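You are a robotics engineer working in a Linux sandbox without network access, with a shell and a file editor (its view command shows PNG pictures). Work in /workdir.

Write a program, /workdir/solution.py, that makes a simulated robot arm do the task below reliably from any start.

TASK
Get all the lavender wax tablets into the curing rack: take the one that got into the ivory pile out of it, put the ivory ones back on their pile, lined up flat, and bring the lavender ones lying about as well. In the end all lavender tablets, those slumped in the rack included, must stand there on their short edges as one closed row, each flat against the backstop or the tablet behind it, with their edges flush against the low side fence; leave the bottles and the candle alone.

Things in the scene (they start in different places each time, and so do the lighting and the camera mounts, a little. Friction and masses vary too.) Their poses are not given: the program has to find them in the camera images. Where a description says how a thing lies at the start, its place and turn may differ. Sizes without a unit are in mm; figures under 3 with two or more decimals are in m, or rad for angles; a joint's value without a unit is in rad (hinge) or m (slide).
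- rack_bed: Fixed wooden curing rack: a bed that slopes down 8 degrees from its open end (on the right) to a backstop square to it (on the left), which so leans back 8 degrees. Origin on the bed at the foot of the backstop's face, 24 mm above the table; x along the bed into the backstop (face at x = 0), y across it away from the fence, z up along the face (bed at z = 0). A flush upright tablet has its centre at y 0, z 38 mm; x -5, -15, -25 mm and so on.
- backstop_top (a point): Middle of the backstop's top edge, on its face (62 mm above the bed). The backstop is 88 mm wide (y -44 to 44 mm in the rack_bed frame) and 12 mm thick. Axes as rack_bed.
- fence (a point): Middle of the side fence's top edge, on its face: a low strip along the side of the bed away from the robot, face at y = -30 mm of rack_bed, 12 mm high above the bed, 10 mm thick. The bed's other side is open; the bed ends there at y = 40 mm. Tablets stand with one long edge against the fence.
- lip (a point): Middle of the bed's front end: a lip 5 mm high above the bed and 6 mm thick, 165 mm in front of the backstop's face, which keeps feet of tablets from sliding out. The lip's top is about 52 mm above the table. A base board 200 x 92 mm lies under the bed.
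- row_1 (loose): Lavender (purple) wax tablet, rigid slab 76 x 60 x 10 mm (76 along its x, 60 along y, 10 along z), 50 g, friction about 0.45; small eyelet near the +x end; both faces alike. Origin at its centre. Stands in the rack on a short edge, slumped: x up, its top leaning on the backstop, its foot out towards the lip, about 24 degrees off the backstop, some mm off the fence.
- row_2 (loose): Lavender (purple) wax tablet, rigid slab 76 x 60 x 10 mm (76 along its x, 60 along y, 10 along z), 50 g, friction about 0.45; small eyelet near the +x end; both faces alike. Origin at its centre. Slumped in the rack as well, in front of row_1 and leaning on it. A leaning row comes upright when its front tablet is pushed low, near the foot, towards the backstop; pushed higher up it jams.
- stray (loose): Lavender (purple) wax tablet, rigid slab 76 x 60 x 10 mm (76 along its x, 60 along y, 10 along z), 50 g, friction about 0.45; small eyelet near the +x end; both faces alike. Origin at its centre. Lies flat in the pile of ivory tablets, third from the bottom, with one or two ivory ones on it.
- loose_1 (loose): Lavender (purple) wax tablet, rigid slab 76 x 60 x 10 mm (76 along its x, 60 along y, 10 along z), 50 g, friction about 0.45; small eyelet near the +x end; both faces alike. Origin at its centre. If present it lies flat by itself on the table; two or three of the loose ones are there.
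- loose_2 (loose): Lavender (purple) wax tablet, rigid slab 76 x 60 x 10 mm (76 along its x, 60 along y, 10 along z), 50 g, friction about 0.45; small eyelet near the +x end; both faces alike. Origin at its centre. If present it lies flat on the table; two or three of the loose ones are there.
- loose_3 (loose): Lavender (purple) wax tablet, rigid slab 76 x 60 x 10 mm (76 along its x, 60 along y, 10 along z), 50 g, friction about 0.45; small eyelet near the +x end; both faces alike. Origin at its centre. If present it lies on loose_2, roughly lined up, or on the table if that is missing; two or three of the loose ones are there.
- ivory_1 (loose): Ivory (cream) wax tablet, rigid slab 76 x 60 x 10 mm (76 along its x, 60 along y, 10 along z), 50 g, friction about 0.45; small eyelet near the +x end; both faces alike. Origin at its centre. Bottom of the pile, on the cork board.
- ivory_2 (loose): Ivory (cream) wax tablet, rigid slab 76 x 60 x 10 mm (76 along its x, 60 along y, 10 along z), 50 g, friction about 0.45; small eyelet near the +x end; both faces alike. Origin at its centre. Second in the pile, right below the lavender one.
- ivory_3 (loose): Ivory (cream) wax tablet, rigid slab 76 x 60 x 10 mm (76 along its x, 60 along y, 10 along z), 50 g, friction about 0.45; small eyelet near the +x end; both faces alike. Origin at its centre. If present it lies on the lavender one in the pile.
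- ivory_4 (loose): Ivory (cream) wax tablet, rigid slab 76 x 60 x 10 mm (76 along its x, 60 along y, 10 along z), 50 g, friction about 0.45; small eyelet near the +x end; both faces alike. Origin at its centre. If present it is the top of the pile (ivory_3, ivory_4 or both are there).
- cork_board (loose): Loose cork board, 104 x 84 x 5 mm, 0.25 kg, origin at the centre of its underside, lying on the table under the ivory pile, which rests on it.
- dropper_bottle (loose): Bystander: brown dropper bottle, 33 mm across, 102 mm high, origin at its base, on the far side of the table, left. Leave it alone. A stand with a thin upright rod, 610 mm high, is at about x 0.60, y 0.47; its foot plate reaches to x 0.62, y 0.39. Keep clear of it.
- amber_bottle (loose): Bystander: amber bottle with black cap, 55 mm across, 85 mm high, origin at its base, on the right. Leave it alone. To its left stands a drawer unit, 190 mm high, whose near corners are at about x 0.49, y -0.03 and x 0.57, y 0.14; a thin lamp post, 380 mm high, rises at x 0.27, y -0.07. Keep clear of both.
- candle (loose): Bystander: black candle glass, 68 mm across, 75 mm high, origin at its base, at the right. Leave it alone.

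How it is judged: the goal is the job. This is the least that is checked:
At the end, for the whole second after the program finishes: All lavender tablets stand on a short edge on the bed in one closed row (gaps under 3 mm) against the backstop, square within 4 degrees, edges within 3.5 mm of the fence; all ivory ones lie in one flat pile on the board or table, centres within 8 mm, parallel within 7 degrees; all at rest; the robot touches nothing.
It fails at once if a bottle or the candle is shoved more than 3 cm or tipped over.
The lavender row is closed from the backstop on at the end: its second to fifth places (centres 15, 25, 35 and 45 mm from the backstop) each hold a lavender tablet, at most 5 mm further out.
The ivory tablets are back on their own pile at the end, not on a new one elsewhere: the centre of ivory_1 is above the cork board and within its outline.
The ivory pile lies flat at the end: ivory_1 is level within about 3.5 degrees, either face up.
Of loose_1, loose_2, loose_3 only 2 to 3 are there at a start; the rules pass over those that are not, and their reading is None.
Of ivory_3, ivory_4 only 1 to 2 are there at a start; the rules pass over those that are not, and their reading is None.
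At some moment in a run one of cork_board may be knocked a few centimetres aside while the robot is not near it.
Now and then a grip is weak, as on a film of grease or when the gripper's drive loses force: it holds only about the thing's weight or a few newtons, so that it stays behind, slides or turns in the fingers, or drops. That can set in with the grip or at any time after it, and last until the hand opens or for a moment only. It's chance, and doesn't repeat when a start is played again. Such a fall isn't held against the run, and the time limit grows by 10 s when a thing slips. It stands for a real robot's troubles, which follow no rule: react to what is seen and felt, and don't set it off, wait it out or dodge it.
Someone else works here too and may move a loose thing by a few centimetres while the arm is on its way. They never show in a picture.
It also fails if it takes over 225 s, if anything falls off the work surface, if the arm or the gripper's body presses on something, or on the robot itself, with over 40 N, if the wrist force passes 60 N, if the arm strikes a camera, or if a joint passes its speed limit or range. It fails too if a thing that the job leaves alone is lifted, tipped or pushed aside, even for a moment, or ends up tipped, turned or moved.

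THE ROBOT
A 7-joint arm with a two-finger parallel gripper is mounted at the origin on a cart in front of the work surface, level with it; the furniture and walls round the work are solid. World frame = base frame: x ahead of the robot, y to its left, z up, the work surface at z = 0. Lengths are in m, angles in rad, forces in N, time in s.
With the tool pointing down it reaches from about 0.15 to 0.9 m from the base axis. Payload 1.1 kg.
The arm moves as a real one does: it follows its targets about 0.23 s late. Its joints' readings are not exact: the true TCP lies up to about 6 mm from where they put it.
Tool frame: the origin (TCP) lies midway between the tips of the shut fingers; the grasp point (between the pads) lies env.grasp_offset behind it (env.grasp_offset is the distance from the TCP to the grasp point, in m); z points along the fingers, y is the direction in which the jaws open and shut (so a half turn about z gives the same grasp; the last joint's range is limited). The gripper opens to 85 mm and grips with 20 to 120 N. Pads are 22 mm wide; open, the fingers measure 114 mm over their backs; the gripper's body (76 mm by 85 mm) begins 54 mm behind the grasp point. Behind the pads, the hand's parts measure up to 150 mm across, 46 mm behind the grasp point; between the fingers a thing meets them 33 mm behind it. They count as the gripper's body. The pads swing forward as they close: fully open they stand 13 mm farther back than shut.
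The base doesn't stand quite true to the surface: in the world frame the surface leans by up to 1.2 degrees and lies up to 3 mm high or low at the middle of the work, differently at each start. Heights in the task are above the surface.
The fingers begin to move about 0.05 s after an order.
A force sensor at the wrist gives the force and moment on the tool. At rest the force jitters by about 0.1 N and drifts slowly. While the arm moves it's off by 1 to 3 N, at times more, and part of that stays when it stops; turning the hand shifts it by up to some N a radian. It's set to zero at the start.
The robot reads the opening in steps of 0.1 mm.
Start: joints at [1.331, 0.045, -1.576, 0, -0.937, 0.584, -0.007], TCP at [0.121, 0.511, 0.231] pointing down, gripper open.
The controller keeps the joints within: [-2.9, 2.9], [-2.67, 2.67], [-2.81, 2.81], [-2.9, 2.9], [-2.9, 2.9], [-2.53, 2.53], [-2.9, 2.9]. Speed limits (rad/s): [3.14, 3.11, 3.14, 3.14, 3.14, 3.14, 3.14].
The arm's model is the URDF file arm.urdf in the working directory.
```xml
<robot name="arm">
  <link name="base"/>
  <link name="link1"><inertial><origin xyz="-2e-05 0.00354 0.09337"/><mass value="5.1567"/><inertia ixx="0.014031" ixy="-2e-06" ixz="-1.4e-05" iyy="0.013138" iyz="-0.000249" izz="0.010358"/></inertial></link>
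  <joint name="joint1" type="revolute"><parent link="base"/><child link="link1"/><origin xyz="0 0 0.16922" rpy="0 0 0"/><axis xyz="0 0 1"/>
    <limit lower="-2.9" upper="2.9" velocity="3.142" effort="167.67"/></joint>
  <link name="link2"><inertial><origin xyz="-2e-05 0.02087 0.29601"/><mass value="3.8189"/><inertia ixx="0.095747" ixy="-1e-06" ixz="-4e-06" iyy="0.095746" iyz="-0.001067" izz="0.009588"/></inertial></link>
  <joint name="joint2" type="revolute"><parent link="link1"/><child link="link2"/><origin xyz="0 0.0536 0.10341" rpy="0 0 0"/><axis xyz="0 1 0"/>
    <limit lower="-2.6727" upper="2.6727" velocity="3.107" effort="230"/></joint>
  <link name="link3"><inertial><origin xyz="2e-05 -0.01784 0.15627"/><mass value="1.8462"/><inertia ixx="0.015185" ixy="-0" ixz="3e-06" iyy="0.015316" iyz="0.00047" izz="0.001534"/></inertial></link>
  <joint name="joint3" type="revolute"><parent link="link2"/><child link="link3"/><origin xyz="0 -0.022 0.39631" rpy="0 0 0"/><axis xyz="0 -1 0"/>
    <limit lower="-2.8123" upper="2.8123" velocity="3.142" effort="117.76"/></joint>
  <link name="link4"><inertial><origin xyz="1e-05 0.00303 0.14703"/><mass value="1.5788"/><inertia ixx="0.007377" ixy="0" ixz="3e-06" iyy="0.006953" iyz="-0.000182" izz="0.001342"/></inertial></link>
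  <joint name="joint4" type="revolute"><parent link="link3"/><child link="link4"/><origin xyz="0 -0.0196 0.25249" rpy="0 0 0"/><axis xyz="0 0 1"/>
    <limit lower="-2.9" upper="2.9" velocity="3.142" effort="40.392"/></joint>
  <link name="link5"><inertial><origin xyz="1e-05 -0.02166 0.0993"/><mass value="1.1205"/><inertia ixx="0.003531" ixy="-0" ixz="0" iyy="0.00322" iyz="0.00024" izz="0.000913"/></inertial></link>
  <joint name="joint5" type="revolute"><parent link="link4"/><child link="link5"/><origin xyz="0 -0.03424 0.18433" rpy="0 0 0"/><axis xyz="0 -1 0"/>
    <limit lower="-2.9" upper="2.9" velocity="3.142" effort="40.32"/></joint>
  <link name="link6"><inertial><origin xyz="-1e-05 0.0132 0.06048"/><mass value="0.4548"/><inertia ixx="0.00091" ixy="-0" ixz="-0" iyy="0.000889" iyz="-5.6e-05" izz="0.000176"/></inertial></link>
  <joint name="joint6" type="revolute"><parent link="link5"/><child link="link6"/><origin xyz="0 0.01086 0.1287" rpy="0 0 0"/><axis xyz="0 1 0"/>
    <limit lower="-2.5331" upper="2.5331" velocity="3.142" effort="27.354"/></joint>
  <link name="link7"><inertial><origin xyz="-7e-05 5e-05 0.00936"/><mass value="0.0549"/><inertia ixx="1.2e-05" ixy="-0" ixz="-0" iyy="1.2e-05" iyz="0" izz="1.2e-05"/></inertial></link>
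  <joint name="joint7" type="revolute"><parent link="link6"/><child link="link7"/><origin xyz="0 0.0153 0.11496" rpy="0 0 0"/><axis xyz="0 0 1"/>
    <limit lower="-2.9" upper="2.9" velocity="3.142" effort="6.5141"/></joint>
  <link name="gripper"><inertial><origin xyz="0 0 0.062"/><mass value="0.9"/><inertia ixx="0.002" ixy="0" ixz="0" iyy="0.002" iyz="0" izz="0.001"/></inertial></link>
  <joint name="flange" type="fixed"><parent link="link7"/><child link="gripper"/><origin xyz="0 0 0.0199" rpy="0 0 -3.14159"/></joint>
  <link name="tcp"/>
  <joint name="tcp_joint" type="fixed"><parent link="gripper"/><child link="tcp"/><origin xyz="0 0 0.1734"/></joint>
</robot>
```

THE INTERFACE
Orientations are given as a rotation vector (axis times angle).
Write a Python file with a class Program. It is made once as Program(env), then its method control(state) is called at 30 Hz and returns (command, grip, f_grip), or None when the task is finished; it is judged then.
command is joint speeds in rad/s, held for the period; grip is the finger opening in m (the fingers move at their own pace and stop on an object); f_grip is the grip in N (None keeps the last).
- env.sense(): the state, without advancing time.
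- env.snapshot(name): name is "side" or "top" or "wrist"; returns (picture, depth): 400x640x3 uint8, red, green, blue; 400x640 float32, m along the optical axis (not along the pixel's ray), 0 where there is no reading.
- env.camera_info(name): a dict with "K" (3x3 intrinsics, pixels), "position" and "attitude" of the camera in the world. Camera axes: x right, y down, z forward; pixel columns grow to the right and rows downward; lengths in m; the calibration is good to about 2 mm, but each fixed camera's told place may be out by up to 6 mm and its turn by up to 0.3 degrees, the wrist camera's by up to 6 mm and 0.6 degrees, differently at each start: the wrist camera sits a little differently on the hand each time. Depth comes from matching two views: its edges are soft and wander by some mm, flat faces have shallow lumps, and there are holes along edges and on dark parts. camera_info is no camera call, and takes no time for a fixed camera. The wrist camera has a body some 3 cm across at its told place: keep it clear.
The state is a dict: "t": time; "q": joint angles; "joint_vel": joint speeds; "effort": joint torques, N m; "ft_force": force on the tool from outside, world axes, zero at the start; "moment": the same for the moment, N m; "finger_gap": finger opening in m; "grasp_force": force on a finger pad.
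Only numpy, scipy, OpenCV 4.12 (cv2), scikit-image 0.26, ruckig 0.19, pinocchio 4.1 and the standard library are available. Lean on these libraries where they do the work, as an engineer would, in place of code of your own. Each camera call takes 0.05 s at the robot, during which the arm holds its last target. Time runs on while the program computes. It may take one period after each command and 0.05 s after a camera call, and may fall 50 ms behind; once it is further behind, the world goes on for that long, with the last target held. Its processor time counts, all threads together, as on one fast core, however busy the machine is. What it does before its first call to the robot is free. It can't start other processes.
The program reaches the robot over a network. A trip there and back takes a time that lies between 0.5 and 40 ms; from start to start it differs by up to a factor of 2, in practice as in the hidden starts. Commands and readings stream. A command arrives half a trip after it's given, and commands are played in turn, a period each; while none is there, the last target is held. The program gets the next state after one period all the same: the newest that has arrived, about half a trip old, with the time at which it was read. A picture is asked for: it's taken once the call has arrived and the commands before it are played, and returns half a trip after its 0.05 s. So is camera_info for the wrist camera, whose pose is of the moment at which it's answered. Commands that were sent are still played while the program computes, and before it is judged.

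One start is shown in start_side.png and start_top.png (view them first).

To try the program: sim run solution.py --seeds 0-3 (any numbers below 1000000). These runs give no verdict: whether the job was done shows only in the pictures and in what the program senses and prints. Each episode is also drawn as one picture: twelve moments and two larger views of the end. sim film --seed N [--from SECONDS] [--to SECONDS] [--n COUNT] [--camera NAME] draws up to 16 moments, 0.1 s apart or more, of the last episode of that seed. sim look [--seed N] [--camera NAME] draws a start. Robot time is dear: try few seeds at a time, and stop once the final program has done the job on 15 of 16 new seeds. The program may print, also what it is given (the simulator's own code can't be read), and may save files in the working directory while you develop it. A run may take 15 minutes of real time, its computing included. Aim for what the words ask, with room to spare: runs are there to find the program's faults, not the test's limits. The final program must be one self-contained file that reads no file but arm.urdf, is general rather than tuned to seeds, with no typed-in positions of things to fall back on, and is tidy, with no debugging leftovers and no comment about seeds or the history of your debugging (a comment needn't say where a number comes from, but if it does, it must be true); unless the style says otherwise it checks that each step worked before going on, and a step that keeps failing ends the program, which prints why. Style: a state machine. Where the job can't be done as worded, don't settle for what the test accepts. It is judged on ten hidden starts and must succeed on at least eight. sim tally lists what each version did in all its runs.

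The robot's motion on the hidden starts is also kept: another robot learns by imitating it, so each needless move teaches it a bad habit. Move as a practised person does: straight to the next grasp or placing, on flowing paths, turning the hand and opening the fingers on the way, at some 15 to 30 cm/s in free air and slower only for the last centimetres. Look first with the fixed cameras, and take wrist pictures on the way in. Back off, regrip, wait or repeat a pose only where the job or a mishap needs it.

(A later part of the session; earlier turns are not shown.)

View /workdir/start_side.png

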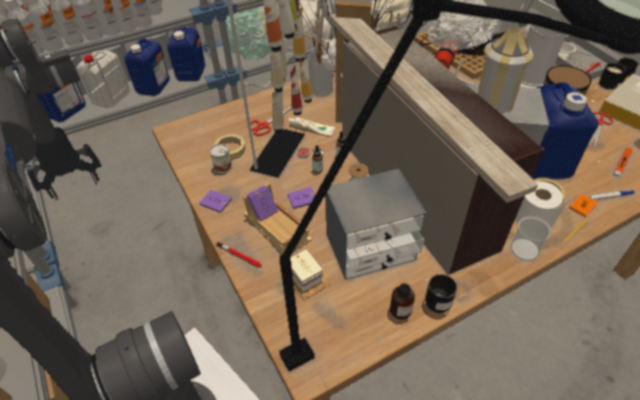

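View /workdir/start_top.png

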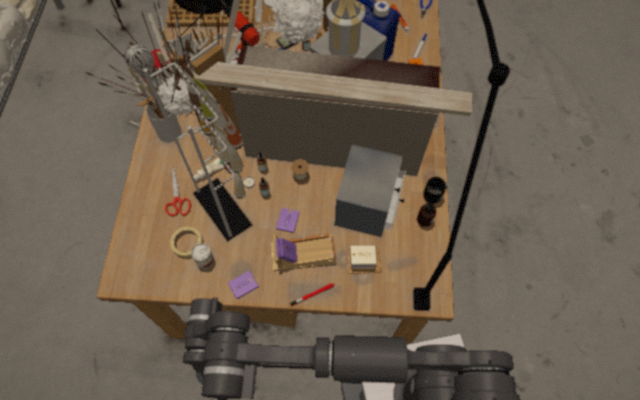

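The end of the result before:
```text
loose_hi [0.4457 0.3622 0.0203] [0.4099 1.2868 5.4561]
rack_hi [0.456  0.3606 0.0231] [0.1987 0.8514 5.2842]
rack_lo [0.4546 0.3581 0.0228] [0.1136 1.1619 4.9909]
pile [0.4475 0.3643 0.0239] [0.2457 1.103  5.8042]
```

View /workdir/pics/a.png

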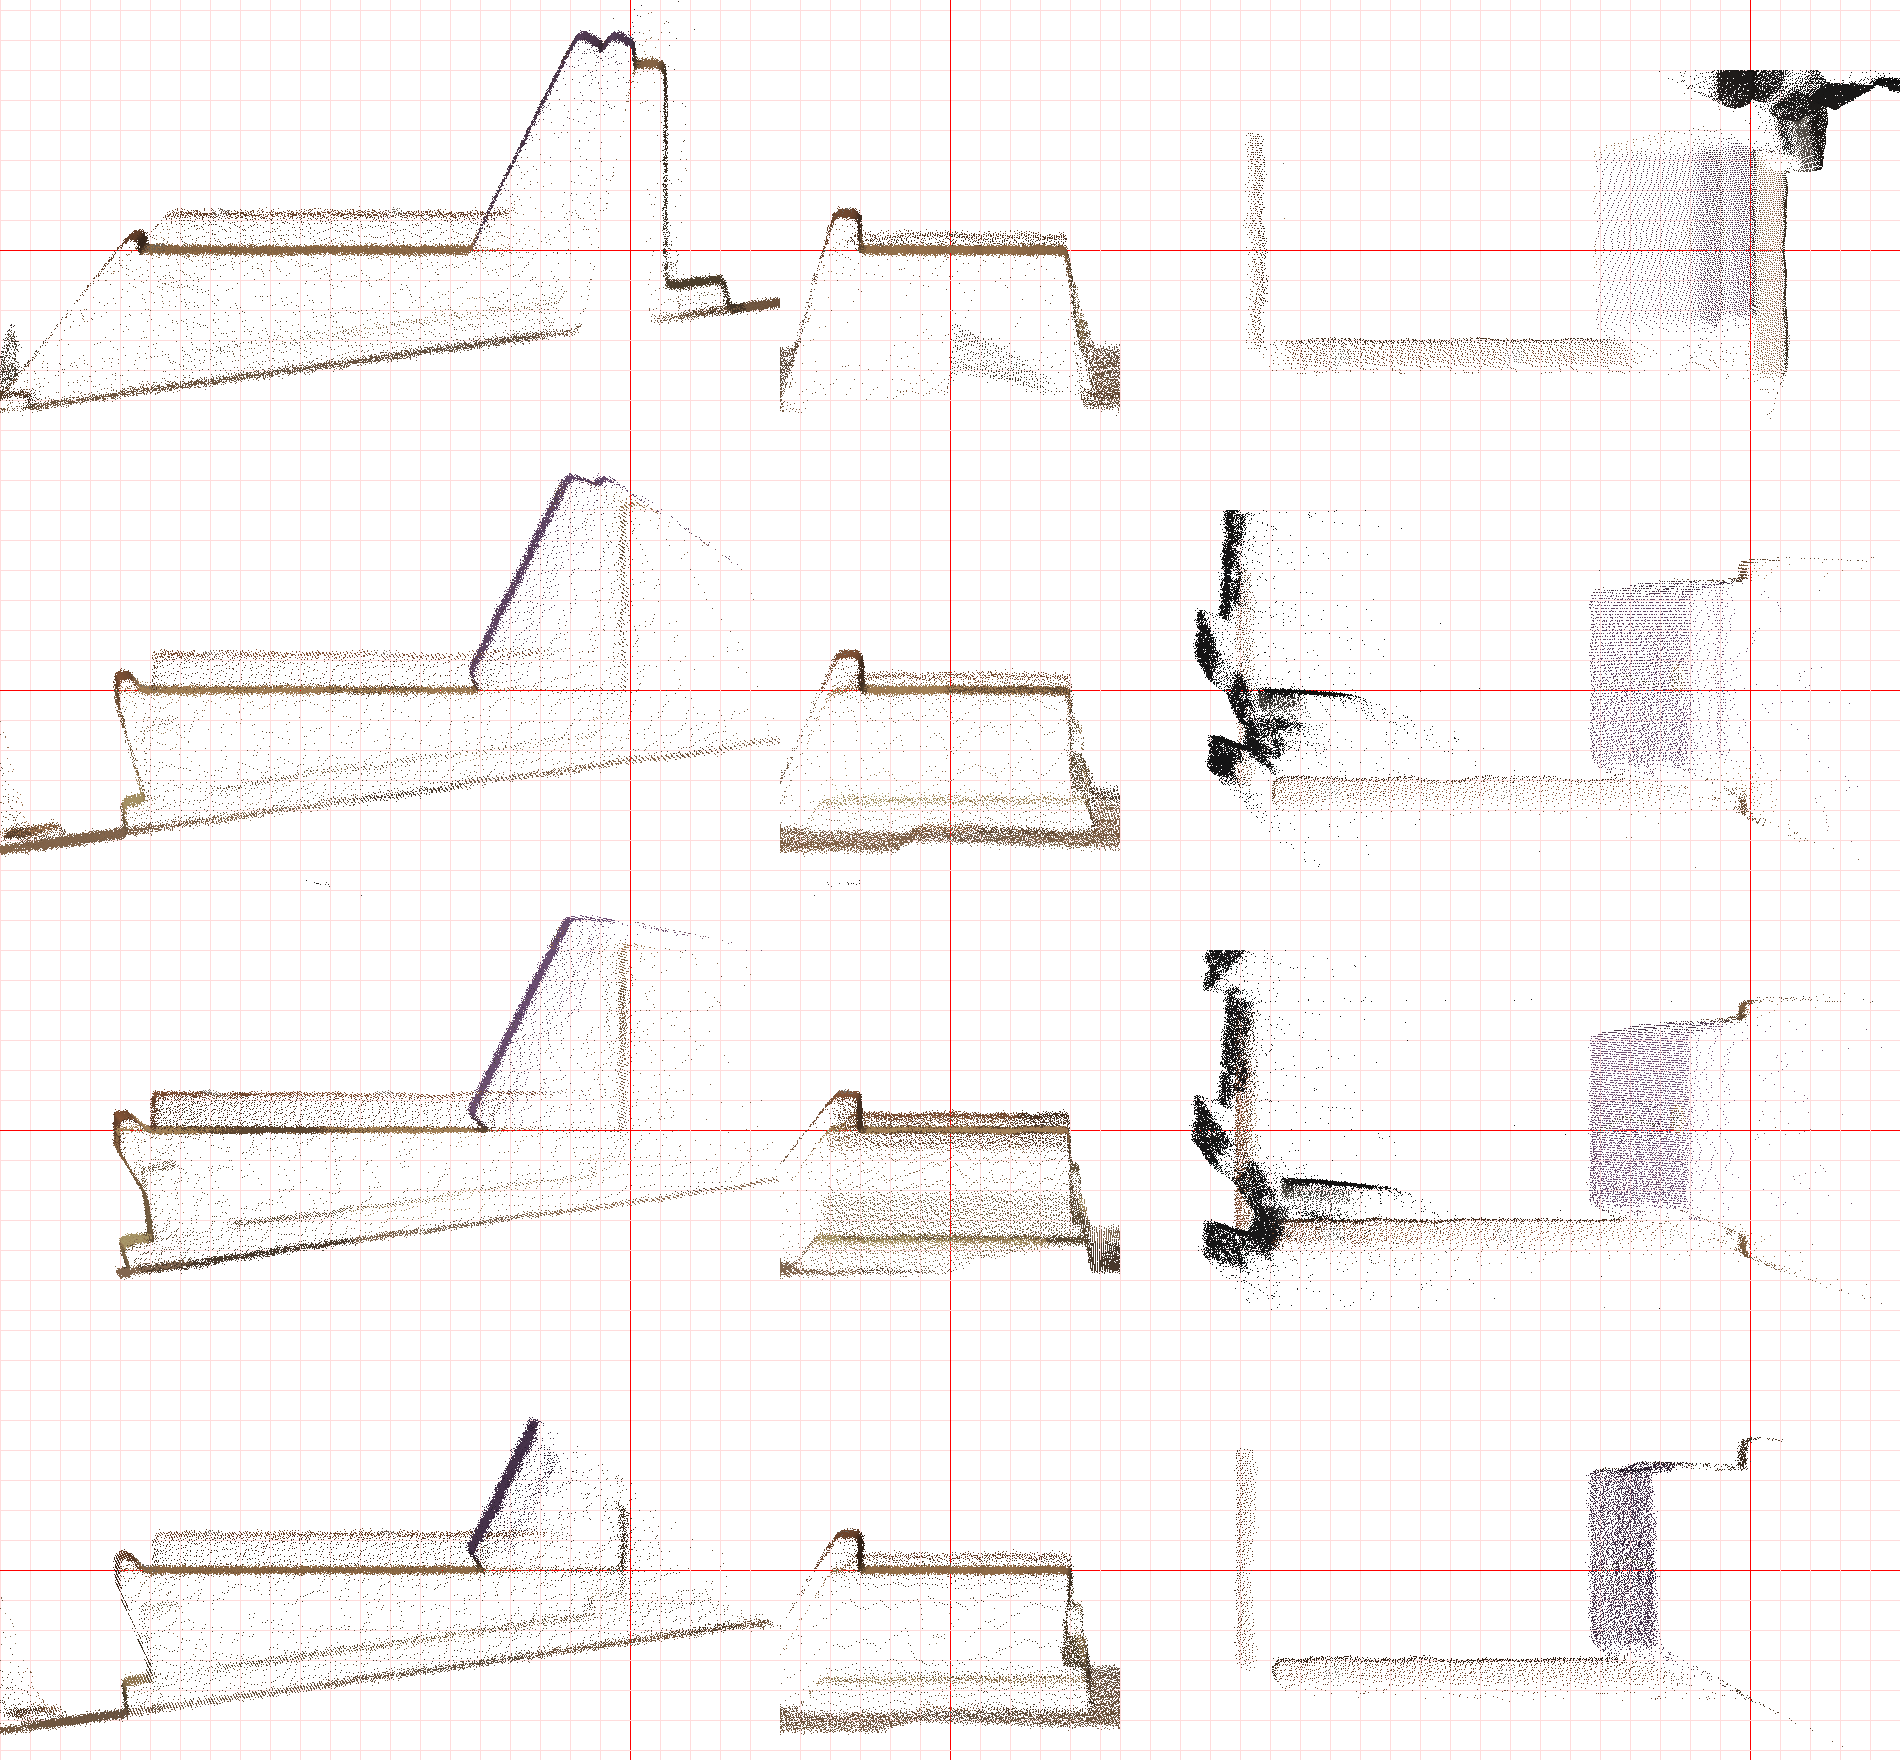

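```bash
cd /workdir; cat > solution.py <<'E'
"""Rack the lavender wax tablets and restack the ivory ones.

A tablet is gripped across its width with the hand leaning over one end, so that the same grip
can stand it on its other end in the rack.  The face that lay on the table goes to the row: the
pads never reach past it.

Poses are 4x4 matrices in the table frame, which is the base frame levelled to the work surface.
A tablet's pose is that of its visible face: z out of the face, x along its length.
"""
from collections import Counter, deque
from dataclasses import dataclass

import cv2
import numpy as np
import pinocchio as pin
from ruckig import InputParameter, Ruckig, Trajectory
from scipy.interpolate import BSpline
from scipy.ndimage import gaussian_filter1d, maximum_filter1d, uniform_filter
from scipy.spatial import cKDTree
from scipy.spatial.transform import Rotation

DT = 1 / 30
UP = np.array([0.0, 0.0, 1.0])

# Things
LENGTH, WIDTH, THICK = 0.076, 0.060, 0.010
BOARD = 0.005                       # thickness of the cork board
BELOW_STRAY = 2                     # ivory tablets under the lavender one in the pile
ROW_AT_START = 2
RACK_HEIGHT, RACK_SLOPE = 0.024, np.radians(8)
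RACK_PARTS = np.array([             # opposite corners in the rack frame
    [[-0.168, -0.040, -0.045], [0.000, 0.040, 0.000]],      # bed
    [[-0.156, -0.040, -0.010], [0.000, -0.030, 0.012]],     # fence
    [[-0.168, -0.030, -0.010], [-0.162, 0.040, 0.005]],     # lip
    [[0.000, -0.044, -0.020], [0.012, 0.044, 0.062]],       # backstop
])
RACK_BASE = np.array([[-0.172, -0.046, -0.060], [0.032, 0.046, -0.010]])
THIN_POSTS = [(0.60, 0.47, 0.61), (0.27, -0.07, 0.38)]      # keep-out x, y, height from the task
WORKSPACE = np.array([[0.20, -0.30], [0.85, 0.75]])

# Hand
OPEN, PAD_HALF_WIDTH = 0.085, 0.011
GRIP_FORCE = 60.0
PAD_LIFT = 0.0025                   # the pads' lowest corner stays this far above a tablet's underside
RACK_LEANS = np.radians([45, 38, 52, 30, 23])       # hand leans for standing a tablet up, best first
FLAT_LEANS = np.radians([0, 20, -20, 40, -35])      # and for laying it down flat again
PUSH_LEANS = np.radians([48, 55, 40])

# Motion
TCP_SPEED, CREEP_SPEED = 0.28, 0.015
JOINT_SPEED = np.array([1.1, 1.1, 1.3, 1.6, 1.6, 1.6, 2.0])
MAX_COMMAND = 2.7
SERVO_LAG = 0.10                    # the part of the arm's lag that is fed forward
CONTACT_FORCE, BUMP_FORCE = 4.0, 14.0
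MIN_CLEARANCE = 0.002
MAX_TRIES = 5


# ---------------------------------------------------------------------------------- geometry

def pose(position=(0, 0, 0), rotvec=(0, 0, 0)):
    T = np.eye(4)
    T[:3, :3] = pin.exp3(np.array(rotvec, float))
    T[:3, 3] = position
    return T


def pose_from_axes(position, x, z):
    z = unit(z)
    x = unit(x - z * (x @ z))
    T = pose(position)
    T[:3, :3] = np.column_stack([x, np.cross(z, x), z])
    return T


def unit(v):
    return v / np.linalg.norm(v)


def inv(T):
    return np.linalg.inv(T)


def apply(T, points):
    return points @ T[:3, :3].T + T[:3, 3]


def shifted(T, offset):
    return pose(offset) @ T


def apart(A, B):
    """Distance and angle between two poses."""
    return np.linalg.norm(A[:3, 3] - B[:3, 3]), np.linalg.norm(pin.log3(A[:3, :3].T @ B[:3, :3]))


def plan_distance(A, B):
    return np.linalg.norm(A[:2, 3] - B[:2, 3])


def turned(face, angle):
    return face @ pose(rotvec=angle * UP)


def turned_like(face, other):
    """A tablet looks the same after a half turn: take the reading that is nearer to other."""
    return face if face[:3, 0] @ other[:3, 0] >= 0 else turned(face, np.pi)


def box_distance(points, corners):
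    """Signed distance and outward direction from points (..., 3) to axis-parallel boxes."""
    offset = points - corners.mean(-2)
    excess = np.abs(offset) - (corners[..., 1, :] - corners[..., 0, :]) / 2
    outside = np.maximum(excess, 0)
    gap = np.linalg.norm(outside, axis=-1)
    deepest = excess.max(-1)
    direction = np.where((gap > 0)[..., None], outside / np.maximum(gap, 1e-9)[..., None],
                         excess == deepest[..., None])
    return gap + np.minimum(deepest, 0), direction * np.sign(offset)


def nearest_box(points, corners):
    """box_distance to the nearest of several boxes; points is (N, 1 or boxes, 3)."""
    distance, direction = box_distance(points, corners)
    rows, which = np.arange(len(points)), distance.argmin(1)
    return distance[rows, which], direction[rows, which], which


def fit_plane(points):
    centre = points.mean(0)
    return centre, np.linalg.eigh(np.cov((points - centre).T))[1][:, 0]


def dominant_plane(points, tolerance):
    """Centre and normal of the plane that holds most of the points."""
    rng = np.random.default_rng(0)
    points = points[::max(1, len(points) // 1200)].astype(float)
    a, b, c = points[rng.integers(len(points), size=(3, 40))]
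    normals = np.cross(b - a, c - a)
    size = np.linalg.norm(normals, axis=1)
    normals /= np.maximum(size, 1e-12)[:, None]
    near = (np.abs(points @ normals.T - (a * normals).sum(1)) < tolerance) & (size > 1e-9)
    inliers = near[:, near.sum(0).argmax()]
    for _ in range(3):
        centre, normal = fit_plane(points[inliers])
        inliers = np.abs((points - centre) @ normal) < tolerance
    return centre, normal


# -------------------------------------------------------------------------------------- hand

def pad_setback(gap):
    """How far the pad tips stand behind the TCP: they swing back as the hand opens."""
    return np.interp(gap, [0, 0.03, 0.045, 0.06, 0.072, 0.085], [0, 0.0008, 0.0026, 0.0054, 0.0086, 0.013])


def hand_on_face(lean, layers, width):
    """TCP in the face frame for a grip on the top layers, the hand leaning back over the -x end."""
    along = np.array([np.sin(lean), 0, -np.cos(lean)])
    across = np.array([np.cos(lean), 0, np.sin(lean)])
    side = np.copysign(PAD_HALF_WIDTH, lean)
    corner = np.array([-side * max(0.0, 1 - abs(lean) / (np.pi / 4)), 0, PAD_LIFT - layers * THICK])
    return pose_from_axes(corner + side * across + pad_setback(width) * along, across, along)


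def hand_in_rack(lean, gap, x, y, z):
    """TCP in the rack frame with the pads' foremost corner at x and their lowest corner at z."""
    along = np.array([np.cos(lean), 0, -np.sin(lean)])
    across = np.array([-np.sin(lean), 0, -np.cos(lean)])
    tip = np.array([x - PAD_HALF_WIDTH * np.sin(lean), y, z + PAD_HALF_WIDTH * np.cos(lean)])
    return pose_from_axes(tip + pad_setback(gap) * along, across, along)


def hand_balls(gap, load=None):
    """Balls (x, y, z, radius) in the tool frame that cover the hand, its camera and its load."""
    back, half = pad_setback(gap), gap / 2
    balls = [(0, 0, -0.115, 0.044), (0, 0, -0.150, 0.044), (0.082, 0.004, -0.142, 0.027),
             (0.055, 0, -0.155, 0.022)]
    for s in (-1, 1):
        balls += [(x, s * (half + 0.006), -z - back, 0.007) for x in (-0.005, 0.005) for z in (0.006, 0.02)]
        balls += [(0, s * (half + 0.008), -0.035 - back, 0.012), (0, s * (half + 0.017), -0.058 - back, 0.016),
                  (0, s * (half + 0.014), -0.085 - back, 0.018), (0, s * (half / 2 + 0.008), -0.068 - back, 0.017),
                  (-0.019, s * 0.023, -0.092, 0.021), (0.019, s * 0.023, -0.092, 0.021)]
    if load is not None:
        reach_x, reach_y = (LENGTH + WIDTH - load.width) / 2 - 0.005, load.width / 2 - 0.005
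        grid = [(x, y, (0.5 - load.layers) * THICK) for x in (-reach_x, 0, reach_x) for y in (-reach_y, 0, reach_y)]
        balls += [(*p, 0.006) for p in apply(load.face, np.array(grid))]
    return np.array(balls)


# ---------------------------------------------------------------------------------- planning

class Obstacles:
    """Distances to the table, to a cloud of points with margins and to posed boxes."""
    REACH, FLOOR = 0.11, -0.006

    def __init__(self, cloud, boxes):
        self.tree, self.margins = cKDTree(cloud[:, :3], balanced_tree=False), cloud[:, 3]
        self.to_box = np.array([inv(T) for T, _ in boxes])
        self.corners = np.array([corners for _, corners in boxes])

    def distance(self, points):
        """Distance to the nearest obstacle, and the direction in which it grows."""
        distance, direction = points[:, 2] - self.FLOOR, np.tile(UP, (len(points), 1))
        gap, index = self.tree.query(points, eps=0.05, distance_upper_bound=self.REACH)
        near = np.flatnonzero(np.isfinite(gap))
        near = near[gap[near] - self.margins[index[near]] < distance[near]]
        distance[near] = gap[near] - self.margins[index[near]]
        direction[near] = (points[near] - self.tree.data[index[near]]) / np.maximum(gap[near, None], 1e-9)
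        low = np.flatnonzero(points[:, 2] < 0.2)
        if len(low):
            local = (self.to_box[:, :3, :3] @ points[low].T).transpose(2, 0, 1) + self.to_box[:, :3, 3]
            gap, outward, which = nearest_box(local, self.corners)
            outward = np.einsum("nji,nj->ni", self.to_box[which, :3, :3], outward)
            outward[gap < 0] = UP
            nearer = gap < distance[low]
            distance[low[nearer]], direction[low[nearer]] = gap[nearer], outward[nearer]
        return distance, direction

    def clearance(self, tcp, hand):
        return (self.distance(apply(tcp, hand[:, :3]))[0] - hand[:, 3]).min()


class Arm:
    """Kinematics, and postures and paths that keep a model of balls clear of the obstacles."""
    AXES = np.array([[0, 0, 1], [0, 1, 0], [0, -1, 0], [0, 0, 1], [0, -1, 0], [0, 1, 0], [0, 0, 1]], float)
    LOWER = np.array([-0.8, -1.0, -2.6, -2.2, -2.0, -1.2, -2.8])
    UPPER = np.array([2.2, 1.4, -0.5, 2.2, 0.6, 1.7, 2.8])
    REST = np.array([0.5, 0.0, -1.9, 0.0, -0.9, 0.4, 0.0])
    REST_PULL = np.array([0, 0.02, 0.02, 0.05, 0.05, 0.05, 0])
    LINK_BALLS = np.array(          # joint index, centre in that joint's frame, radius
        [(1, 0, 0.02, z, 0.06) for z in (0.2, 0.3)] + [(2, 0, y, 0, 0.06) for y in (-0.01, 0.04)]
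        + [(2, 0, -0.02, z, 0.048) for z in (0.08, 0.135, 0.19, 0.245)]
        + [(3, 0, 0, z, 0.04) for z in (0.04, 0.085, 0.13)]
        + [(4, 0, y, 0, 0.045) for y in (-0.015, 0.03, 0.075)] + [(4, 0, -0.02, 0.065, 0.04)]
        + [(5, 0, y, 0, 0.043) for y in (-0.075, -0.03, 0.015, 0.045)]
        + [(5, 0, 0.015, z, 0.042) for z in (0.05, 0.1)])
    COLUMN_RADIUS, COLUMN_HEIGHT = 0.11, 0.40       # the robot's own base and shoulder

    def __init__(self):
        self.model = pin.buildModelFromUrdf("arm.urdf")
        self.data = self.model.createData()
        self.tool = self.model.frames[self.model.getFrameId("tcp")].placement.homogeneous
        self.base = np.eye(4)

    def frames(self, qs):
        """Poses of the seven joints and the TCP for each row of qs."""
        out = np.empty((len(qs), 8, 4, 4))
        for row, q in zip(out, qs):
            pin.forwardKinematics(self.model, self.data, q)
            placements = self.data.oMi
            for j in range(7):
                row[j] = placements[j + 1].homogeneous
        out[:, 7] = out[:, 6] @ self.tool
        return self.base @ out

    def tcp(self, q):
        return self.frames([q])[0, 7]

    def jacobians(self, frames, points):
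        """Linear and angular Jacobians (N, 7, 3) of one point per row of frames."""
        axes = np.einsum("njab,jb->nja", frames[:, :7, :3, :3], self.AXES)
        return np.cross(axes, points[:, None] - frames[:, :7, :3, 3]), axes

    def balls(self, frames, hand):
        """Centres (N, balls, 3), radii and joint indices of the whole robot's balls."""
        balls = np.vstack([self.LINK_BALLS, np.column_stack([np.full(len(hand), 7), hand])])
        links = balls[:, 0].astype(int)
        local = np.column_stack([balls[:, 1:4], np.ones(len(balls))])
        return np.einsum("nsab,sb->nsa", frames[:, links, :3], local), balls[:, 4], links

    def clearances(self, frames, obstacles, hand, wanted=-np.inf):
        """Clearance (N, balls); for balls with less than wanted, their indices and its gradient."""
        centres, radii, links = self.balls(frames, hand)
        distance, direction = obstacles.distance(centres.reshape(-1, 3))
        distance, direction = distance.reshape(centres.shape[:2]), direction.reshape(centres.shape)
        radial = centres - UP * np.minimum(centres[..., 2:], self.COLUMN_HEIGHT)
        gap = np.linalg.norm(radial, axis=-1)
        own = (gap - self.COLUMN_RADIUS < distance) & (links >= 4)
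        distance[own], direction[own] = gap[own] - self.COLUMN_RADIUS, radial[own] / gap[own, None]
        clearance = distance - radii
        row, ball = np.nonzero(clearance < wanted)
        linear, _ = self.jacobians(frames[row], centres[row, ball])
        gradient = np.einsum("nja,na->nj", linear, direction[row, ball]) * (np.arange(7) <= links[ball, None])
        return clearance, (row, ball), gradient

    def pose_error(self, frames, goal):
        tcp = frames[0, 7]
        linear, angular = self.jacobians(frames, tcp[None, :3, 3])
        error = np.r_[goal[:3, 3] - tcp[:3, 3], 0.3 * pin.log3(goal[:3, :3] @ tcp[:3, :3].T)]
        return np.vstack([linear[0].T, 0.3 * angular[0].T]), error

    def nearby(self, q, goal):
        """The posture next to q that puts the TCP at goal."""
        for _ in range(8):
            J, error = self.pose_error(self.frames([q]), goal)
            if np.abs(error).max() < 2e-5:
                break
            q = q + J.T @ np.linalg.solve(J @ J.T + 1e-6 * np.eye(6), error)
        return q

    def posture(self, goal, obstacles, hand):
        """A relaxed posture for the TCP pose goal and the links' clearance in it, or None."""
        wrist = goal[:3, 3] - 0.3 * goal[:3, 2]
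        q = self.REST.copy()
        q[0] = max(np.arctan2(wrist[1], wrist[0]), 0) + 0.3     # come in from the side away from the lamp
        seen = self.tcp(q)[:3, :3].T @ goal[:3, :3]
        q[6] = np.clip(np.arctan2(seen[1, 0] - seen[0, 1], seen[0, 0] + seen[1, 1]), -2.6, 2.6)
        wanted, no_hand = 0.04, hand[:0]
        for _ in range(16):
            frames = self.frames([q])
            J, error = self.pose_error(frames, goal)
            clearance, index, gradient = self.clearances(frames, obstacles, no_hand, wanted)
            beyond = np.clip(q, self.LOWER + 0.1, self.UPPER - 0.1) - q
            A = np.vstack([20 * J, 3 * gradient, np.diag(self.REST_PULL), np.diag(2.0 * (beyond != 0)),
                           0.08 * np.eye(7)])
            b = np.r_[20 * error, 3 * (wanted - clearance[index]), self.REST_PULL * (self.REST - q),
                      2 * beyond, np.zeros(7)]
            step = np.linalg.solve(A.T @ A, A.T @ b)
            q = q + step * min(1, 0.4 / np.abs(step).max())
            if np.abs(step).max() < 0.01:
                break
        q = self.nearby(q, goal)
        frames = self.frames([q])
        clearance = self.clearances(frames, obstacles, no_hand)[0].min()
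        if apart(frames[0, 7], goal)[0] < 1e-3 and self.within_limits(q) and clearance > 0.008:
            return q, clearance
        return None

    def within_limits(self, qs):
        return bool(np.all((qs > self.LOWER - 0.05) & (qs < self.UPPER + 0.05)))

    @staticmethod
    def spline_basis(points, samples):
        degree = min(3, points - 1)
        knots = np.r_[np.zeros(degree), np.linspace(0, 1, points - degree + 1), np.ones(degree)]
        return BSpline.design_matrix(np.linspace(0, 1, samples), knots, degree).toarray()

    def spline(self, points):
        return self.spline_basis(len(points), 90) @ np.array(points)

    def path(self, head, tail, obstacles, hand):
        """A short, smooth, clear joint path that begins along head and ends along tail, or None."""
        count = 4
        free = slice(len(head), len(head) + count)
        share = np.linspace(0, 1, count + 2)[1:-1, None]
        straight = head[-1] + share * (tail[0] - head[-1])
        ends = self.clearances(self.frames([head[0], tail[0], tail[-1]]), obstacles, hand)[0]
        for rise, margin in ((0.03, 0.028), (0.10, 0.035), (0.18, 0.022)):
            lifted = [self.nearby(q, shifted(self.tcp(q), rise * UP)) for q in straight]
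            points = self.relax(np.vstack([head, lifted, tail]), free, obstacles, hand, margin)
            path = self.spline(points)
            checked = self.spline_basis(len(points), len(path))[:, free].sum(1) > 0.02
            clearance = self.clearances(self.frames(path[checked]), obstacles, hand)[0]
            if self.within_limits(path) and np.all(clearance > np.minimum(0.004, ends.min(0) - 0.002)):
                return path
        return None

    def relax(self, points, free, obstacles, hand, margin):
        """Move a spline's free control points towards a quick path with the given margin."""
        samples = 26
        basis = self.spline_basis(len(points), samples)
        weights = basis[:, free]
        wanted = (margin * np.minimum(1, 1.3 * weights.sum(1)) - 0.02 * (weights.sum(1) < 0.05))[:, None]
        identity = np.eye(samples)
        smooth = np.vstack([np.diff(identity, 1, axis=0), 1.5 * np.diff(identity, 2, axis=0)])
        joint_rows = np.kron(smooth @ weights, np.diag(1 / JOINT_SPEED))
        for iteration in range(9):
            qs = basis @ points
            frames = self.frames(qs)
            tcp = frames[:, 7, :3, 3]
            linear, _ = self.jacobians(frames, tcp)
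            moves = np.einsum("nk,nja->nakj", weights, linear).reshape(samples, -1)
            clearance, (row, ball), gradient = self.clearances(frames, obstacles, hand, wanted)
            stiffness = np.where(clearance[row, ball] < 0.008, 12.0, 6.0)
            push = (weights[row, :, None] * gradient[:, None]).reshape(len(row), joint_rows.shape[1])
            A = np.vstack([joint_rows, (smooth @ moves).reshape(-1, joint_rows.shape[1]) / TCP_SPEED,
                           stiffness[:, None] * push])
            b = np.r_[-(smooth @ qs / JOINT_SPEED).ravel(), -(smooth @ tcp).ravel() / TCP_SPEED,
                      stiffness * (wanted[row, 0] - clearance[row, ball])]
            damping = 0.03 * 1.6 ** iteration
            step = np.linalg.solve(A.T @ A + damping * np.eye(A.shape[1]), A.T @ b).reshape(-1, 7)
            points[free] = np.clip(points[free] + step * min(1, 0.3 / np.abs(step).max()), self.LOWER, self.UPPER)
            if np.abs(step).max() < 0.005:
                break
        return points

    def timed(self, path, creep, end_speed):
        """One posture per period along path, and the TCP's distance to go at each."""
        tcp = self.frames(path)[:, 7, :3, 3]
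        steps = np.linalg.norm(np.diff(tcp, axis=0), axis=1)
        gone = np.r_[0, np.cumsum(steps)]
        to_go = gone[-1] - gone
        speed = np.minimum(np.minimum(TCP_SPEED, 0.08 + 8 * gone[1:]),
                           end_speed + 4.5 * np.maximum(0, to_go[:-1] - creep))
        heading = np.diff(tcp, axis=0) / np.maximum(steps, 1e-9)[:, None]
        bend = np.linalg.norm(np.gradient(heading, axis=0), axis=1)
        durations = np.max([steps / speed, (np.abs(np.diff(path, axis=0)) / JOINT_SPEED).max(1),
                            np.sqrt(steps * bend / 1.2)], axis=0)
        durations = gaussian_filter1d(maximum_filter1d(durations, 2), 1.5, mode="nearest") + 1e-6
        clock = np.r_[0, np.cumsum(durations)]
        request, profile = InputParameter(1), Trajectory(1)
        request.target_position = [clock[-1]]
        request.max_velocity, request.max_acceleration, request.max_jerk = [1.0], [4.5], [35.0]
        Ruckig(1).calculate(request, profile)
        ticks = [profile.at_time(min(t, profile.duration))[0][0] for t in np.arange(DT, profile.duration + DT, DT)]
        return np.column_stack([np.interp(ticks, clock, q) for q in path.T]), np.interp(ticks, clock, to_go)


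# -------------------------------------------------------------------------------- perception

class View:
    """A colour picture with a 3-D point for each pixel."""
    rays_by_lens = {}

    def __init__(self, picture, depth, K, camera):
        lens = K.tobytes()
        if lens not in self.rays_by_lens:
            v, u = np.indices(depth.shape)
            self.rays_by_lens[lens] = (np.dstack([u, v, np.ones_like(u)]) @ np.linalg.inv(K).T).astype(np.float32)
        self.rays, self.camera, self.depth = self.rays_by_lens[lens], camera, depth
        self.points = cv2.transform(self.rays * depth[..., None], camera[:3])
        self.valid = depth > 0
        red, green, blue = (channel.astype(np.float32) for channel in cv2.split(picture))
        self.lavender = (blue > 1.1 * green + 2) & (red > 1.04 * green) & (blue > 0.7 * red)
        self.pale = (green > 0.84 * red) & (green > 70) & ~self.lavender
        self.table = np.zeros(3)

    def sample(self, stride, mask=True):
        return self.points[::stride, ::stride][(self.valid & mask)[::stride, ::stride]].astype(float)

    def level(self):
        """Fit the table as this view sees it, so that heights are free of the camera's error."""
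        points = self.sample(6)
        points = points[in_workspace(points)]
        for tolerance in (0.012, 0.005, 0.003):
            near = points[np.abs(self.height(points)) < tolerance]
            if len(near) < 150:
                return
            self.table = np.linalg.lstsq(np.column_stack([near[:, :2], np.ones(len(near))]), near[:, 2], rcond=None)[0]

    def height(self, points):
        return points[..., 2] - points[..., 0] * self.table[0] - points[..., 1] * self.table[1] - self.table[2]

    def on_plane(self, u, v, plane):
        """Where the rays of some pixels meet a plane, in that plane's x and y."""
        camera = inv(plane) @ self.camera
        rays = self.rays[v, u] @ camera[:3, :3].T
        return (camera[:2, 3] - rays[:, :2] * (camera[2, 3] / rays[:, 2:])).astype(np.float32)


def in_workspace(points):
    x, y = points[..., 0], points[..., 1]
    return (x > WORKSPACE[0, 0]) & (x < WORKSPACE[1, 0]) & (y > WORKSPACE[0, 1]) & (y < WORKSPACE[1, 1])


def patches(mask, least):
    """The connected patches of a mask with at least so many pixels: (window, mask in the window)."""
    count, labels, stats, _ = cv2.connectedComponentsWithStats(mask.astype(np.uint8), connectivity=4)
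    for label in np.flatnonzero(stats[1:, 4] >= least) + 1:
        u, v, w, h, _ = stats[label]
        window = np.s_[v:v + h, u:u + w]
        yield window, labels[window] == label


def bounding_face(xy, plane):
    """The smallest rectangle round points of a plane: its pose, length and width."""
    centre, (a, b), angle = cv2.minAreaRect(xy * 1000)
    turn = np.radians(angle if a >= b else angle + 90)
    return plane @ pose([centre[0] / 1000, centre[1] / 1000, 0], turn * UP), max(a, b) / 1000, min(a, b) / 1000


def whole_faces(view, mask):
    """Poses of the tablet faces that a wrist view shows in full within a mask."""
    faces = []
    kernel = np.ones((3, 3), np.uint8)
    for window, patch in patches(mask, 700):
        points, rest = view.points[window], patch & view.valid[window]
        for _ in range(3):
            if rest.sum() < 600:
                break
            centre, normal = dominant_plane(points[rest], 0.0012)
            plane = pose_from_axes(centre, view.camera[:3, 0] + 0.1 * view.camera[:3, 1],
                                   normal * np.sign(normal @ (view.camera[:3, 3] - centre)))
            flat = rest & (np.abs(points @ normal.astype(np.float32) - centre @ normal) < 0.0018)
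            rest = rest & ~flat
            flat = np.pad(flat, 3).astype(np.uint8)
            flat = cv2.morphologyEx(cv2.morphologyEx(flat, cv2.MORPH_CLOSE, kernel), cv2.MORPH_OPEN, kernel, iterations=2)
            for outline in cv2.findContours(flat, cv2.RETR_EXTERNAL, cv2.CHAIN_APPROX_SIMPLE)[0]:
                u, v = (outline[:, 0] + [window[1].start - 3, window[0].start - 3]).T
                if len(u) < 4 or min(u.min(), v.min()) < 2 or u.max() > mask.shape[1] - 3 or v.max() > mask.shape[0] - 3:
                    continue
                xy = view.on_plane(u, v, plane)
                face, length, width = bounding_face(xy, plane)
                filled = cv2.contourArea(xy) > 0.84 * length * width
                if filled and -0.005 < length - LENGTH < 0.004 and -0.005 < width - WIDTH < 0.004:
                    faces.append(face)
    return faces


def rough_faces(view, mask):
    """Level faces for the tablet-sized patches of a mask, and whether each has a tablet's outline."""
    for window, patch in patches(mask, 60):
        points = view.points[window][patch & view.valid[window]]
        if len(points) < 40:
            continue
        plane = pose([0, 0, np.percentile(points[:, 2], 60)])
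        v, u = np.nonzero(patch)
        xy = view.on_plane(u + window[1].start, v + window[0].start, plane)
        face, length, width = bounding_face(xy, plane)
        if length > 0.045 and width > 0.022 and length < 0.16:
            yield face, abs(length - LENGTH) < 0.014 and abs(width - WIDTH) < 0.014


def mount_error(points):
    """The wrist camera's offset from its told place, from its points on the open hand (tool frame)."""
    offset = np.zeros(3)
    for band in (0.008, 0.004, 0.002, 0.002):
        x, y, z = (points - offset).T
        pads = (np.abs(x) < 0.006) & (np.abs(z + 0.034) < 0.01)
        offset[1] += np.mean([np.median(y[pads & (np.abs(y - face) < band)]) for face in (-OPEN / 2, OPEN / 2)])
        x, y, z = (points - offset).T
        flanks = (np.abs(np.abs(y) - 0.047) < 0.0027) & (np.abs(z + 0.034) < 0.01) & (x > 0)
        offset[0] += np.percentile(x[flanks], 80) - PAD_HALF_WIDTH - 0.0003
        x, y, z = (points - offset).T
        off_knuckle = z + 0.067 + 0.33 * (np.abs(y) - 0.058)        # from the knuckles' sloping faces
        knuckles = (np.abs(np.abs(y) - 0.058) < 0.004) & (np.abs(x) < 0.004) & (np.abs(off_knuckle) < 2 * band)
        offset[2] += np.median(off_knuckle[knuckles])
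    return offset


def fit_rack(points, rack, tolerances, upright=False):
    """Refine the rack's pose; what the points leave open stays as it was."""
    for tolerance in tolerances:
        local = apply(inv(rack), points)
        near = box_distance(local, np.array([[-0.168, -0.044, -0.006], [0.012, 0.044, 0.062]]))[0] < 2 * tolerance
        points, local = points[near], local[near]
        distance, normal, _ = nearest_box(local[:, None], RACK_PARTS)
        weight = np.maximum(0, 1 - (distance / (2 * tolerance)) ** 2) ** 2
        middle = np.array([-0.05, 0, 0])
        J = np.column_stack([normal, np.cross(local - middle, normal) / 0.06])
        prior = np.diag([4.0, 4.0, 4.0, 4.0, 4.0, 4.0])
        if upright:
            prior[3:, 3:] += 1e6 * (np.eye(3) - np.outer(rack[2, :3], rack[2, :3]))
        step = np.linalg.solve(J.T @ (J * weight[:, None]) + prior, J.T @ (weight * distance))
        rack = rack @ pose(middle + step[:3], step[3:] / 0.06) @ pose(-middle)
    return rack


def find_rack(view):
    """The rack's pose from the top view: its bed runs out from the tall lavender row."""
    inside = in_workspace(view.points)
    heights = view.height(view.points)
    tall = list(patches(view.lavender & view.valid & inside & (heights > 0.04) & (heights < 0.12), 40))
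    if not tall:
        return None
    window, patch = max(tall, key=lambda found: found[1].sum())
    row = np.median(view.points[window][patch], axis=0)
    points = view.sample(1, inside & ~view.lavender & (heights > 0.015) & (heights < 0.11))
    points = points[np.linalg.norm(points[:, :2] - row[:2], axis=1) < 0.19]

    def candidate(yaw):
        return pose([row[0], row[1], RACK_HEIGHT], yaw * UP) @ pose([0.033, 0, 0]) @ pose(rotvec=[0, RACK_SLOPE, 0])

    def on_bed(rack):
        x, y, z = apply(inv(rack), points).T
        return np.sum((x > -0.165) & (x < -0.06) & (np.abs(y) < 0.04) & (np.abs(z) < 0.008))

    rack = max(map(candidate, np.radians(np.arange(0, 360, 3))), key=on_bed)
    return fit_rack(points, rack, [0.008] * 8, upright=True) if on_bed(rack) > 200 else None


def standing_things(views, keep):
    """Surface points of what the fixed cameras see standing on or hanging over the table."""
    cell, origin = 0.01, np.r_[WORKSPACE[0], 0.0]
    shape = np.r_[np.round((WORKSPACE[1] - WORKSPACE[0]) / cell).astype(int), 90]
    solid = np.zeros(shape, bool)
    for view in views:
        points = view.sample(1, in_workspace(view.points) & (view.points[..., 2] > 0.03) & (view.points[..., 2] < 0.89))
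        cells = np.minimum(((points - origin) / cell).astype(int), shape - 1)
        counts = np.bincount(np.ravel_multi_index(cells.T, shape), minlength=solid.size).reshape(shape)
        solid |= (counts >= 2) & (27 * uniform_filter(counts.astype(np.float32), 3) > 22)
    cells = np.argwhere(solid)
    solid[tuple(cells[~keep(origin + (cells + 0.5) * cell)].T)] = False
    low = 20                        # below this layer, what is seen from above reaches down to the table
    filled = np.logical_or.accumulate(solid[:, :, low::-1], axis=2)[:, :, ::-1]
    solid[:, :, :low + 1] = filled
    solid &= uniform_filter(solid.astype(np.float32), 3) < 0.99
    posts = [(x, y, z) for x, y, top in THIN_POSTS for z in np.arange(0, top, cell)]
    return np.vstack([np.column_stack([origin + (np.argwhere(solid) + 0.5) * cell, np.full(solid.sum(), 0.003)]),
                      np.column_stack([posts, np.full(len(posts), 0.018)])])


@dataclass(eq=False)
class Stack:
    """Tablets lying on one another, known by the top one's face."""
    face: np.ndarray
    lavender: bool
    height: float
    seen: float = -np.inf           # when the wrist camera last saw the face in full
    base: float = 0.0

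    @property
    def layers(self):
        level = self.face[2, 2] > np.cos(np.radians(4))
        return max(1, round((self.height - self.base) / THICK)) if level else 1

    def add(self, layers):
        self.face = shifted(self.face, layers * THICK * UP)
        self.height += layers * THICK


@dataclass
class Load:
    """What the hand holds; face is in the tool frame, with its x towards the camera's side."""
    face: np.ndarray
    lavender: bool
    layers: int
    width: float


class Scene:
    """What is known of the table: the rack and its row, the stacks of tablets and the clutter."""
    CELL = 0.005

    def __init__(self, rack):
        self.rack = rack
        self.row = ROW_AT_START
        self.stacks = []
        self.pile = None
        self.standing = np.zeros((0, 4))
        self.relief = np.full(np.round((WORKSPACE[1] - WORKSPACE[0]) / self.CELL).astype(int), np.nan)

    def slot(self, number):
        """Face of the row's tablet with this number, standing flush; x points to its foot."""
        return self.rack @ pose_from_axes([-number * THICK, 0, LENGTH / 2], -UP, np.array([-1.0, 0, 0]))

    def over_rack(self, points, margin=0.0):
        x, y, z = apply(inv(self.rack), points).T
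        return (x > -0.172 - margin) & (x < 0.032 + margin) & (np.abs(y) < 0.046 + margin) & (z < 0.11)

    def stands_in_row(self, face):
        """Whether a face is that of a tablet on its short edge in the rack, upright or leaning."""
        local = inv(self.rack) @ face
        return abs(local[1, 3]) < 0.025 and -0.15 < local[0, 3] < 0 and abs(local[2, 0]) > 0.68 and local[0, 2] < -0.6

    def near_stacks(self, points, margin):
        near = np.zeros(len(points), bool)
        for stack in self.stacks:
            x, y, _ = np.abs(apply(inv(stack.face), points)).T
            reach = margin + 0.014 * (stack is self.pile)
            near |= (x < LENGTH / 2 + reach) & (y < WIDTH / 2 + reach) & (points[:, 2] < stack.height + 0.04)
        return near

    def nearest_stack(self, face, lavender, taken=()):
        """The known stack that a face most likely tops."""
        def fits(stack):
            if stack in taken or plan_distance(stack.face, face) > 0.06:
                return False
            return face[2, 3] > 0.017 if stack is self.pile else stack.lavender == lavender
        return min(filter(fits, self.stacks), key=lambda stack: plan_distance(stack.face, face), default=None)

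    def note_faces(self, view, faces, time):
        """Take in (face, lavender) pairs from a wrist view."""
        taken = []
        for face, lavender in sorted(faces, key=lambda found: -found[0][2, 3]):
            stack = self.nearest_stack(face, lavender, taken)
            if stack is None:
                stack = Stack(face, lavender, 0.0)
                self.stacks.append(stack)
            stack.face, stack.lavender = turned_like(face, stack.face), lavender
            stack.height, stack.seen = float(view.height(face[:3, 3])), time
            taken.append(stack)

    def note_rough(self, view, lavender, hand):
        """Add the tablets of one colour that a view shows and that are not yet known."""
        mask = (view.lavender if lavender else view.pale) & view.valid & in_workspace(view.points)
        points = view.points[mask].astype(float)
        heights, in_rack = view.height(points), apply(inv(self.rack), points)
        in_row = (in_rack[:, 0] > -self.row * THICK - 0.045) & self.over_rack(points, 0.006) & (in_rack[:, 2] > 0.012)
        mask[mask] = ((heights > (-0.008 if lavender else 0.004)) & (heights < 0.085) & ~in_row
                      & (np.linalg.norm(points - hand, axis=1) > 0.05))
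        for face, outline in rough_faces(view, mask):
            known = any(plan_distance(stack.face, face) < 0.06 for stack in self.stacks)
            if (lavender or outline) and not known:
                self.stacks.append(Stack(face, lavender, float(view.height(face[:3, 3]))))

    def note_relief(self, view):
        """Keep the lowest height ever seen in each cell of the table: that of the fixed clutter."""
        points = view.sample(3, (view.depth > 0.19) & (view.depth < 0.55))
        points = points[in_workspace(points)]
        heights = view.height(points)
        heights[self.near_stacks(points, 0.01)] = 0
        cells = np.minimum(((points[:, :2] - WORKSPACE[0]) / self.CELL).astype(int), np.array(self.relief.shape) - 1)
        seen = np.full(self.relief.shape, np.nan)
        above = heights > -0.006
        np.fmax.at(seen, tuple(cells[above].T), heights[above])
        self.relief = np.fmin(self.relief, seen)

    def cell_points(self):
        x, y = (np.indices(self.relief.shape) + 0.5) * self.CELL + WORKSPACE[0, :, None, None]
        return np.column_stack([x.ravel(), y.ravel(), np.nan_to_num(self.relief).ravel()])

    def obstacles(self):
        low = self.cell_points()
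        low = low[(low[:, 2] > 0.006) & (low[:, 2] < 0.04)]
        low = low[~self.over_rack(low, 0.01) & ~self.near_stacks(low, 0.006)]
        boxes = [(self.rack, corners) for corners in (*RACK_PARTS, RACK_BASE)]
        boxes.append((self.rack, [[-self.row * THICK, -WIDTH / 2, 0], [0, WIDTH / 2, LENGTH]]))
        boxes += [(stack.face, [[-LENGTH / 2, -WIDTH / 2, -stack.layers * THICK], [LENGTH / 2, WIDTH / 2, 0]])
                  for stack in self.stacks]
        return Obstacles(np.vstack([self.standing, np.column_stack([low, np.zeros(len(low))])]), boxes)

    def free_spots(self, near):
        """Places on the bare table with room for a tablet and the fingers, nearest first."""
        points = self.cell_points()
        known = cv2.morphologyEx(np.isfinite(self.relief).astype(np.uint8), cv2.MORPH_CLOSE, np.ones((3, 3), np.uint8))
        clutter = cv2.blur((self.relief > 0.005).astype(np.float32), (3, 3)) > 0.3
        taken = self.over_rack(points) | self.near_stacks(points, 0.015)
        bare = (known > 0) & ~clutter & ~taken.reshape(known.shape)
        room = cv2.distanceTransform(np.pad(bare, 1).astype(np.uint8), cv2.DIST_L2, 5)[1:-1, 1:-1].ravel() * self.CELL
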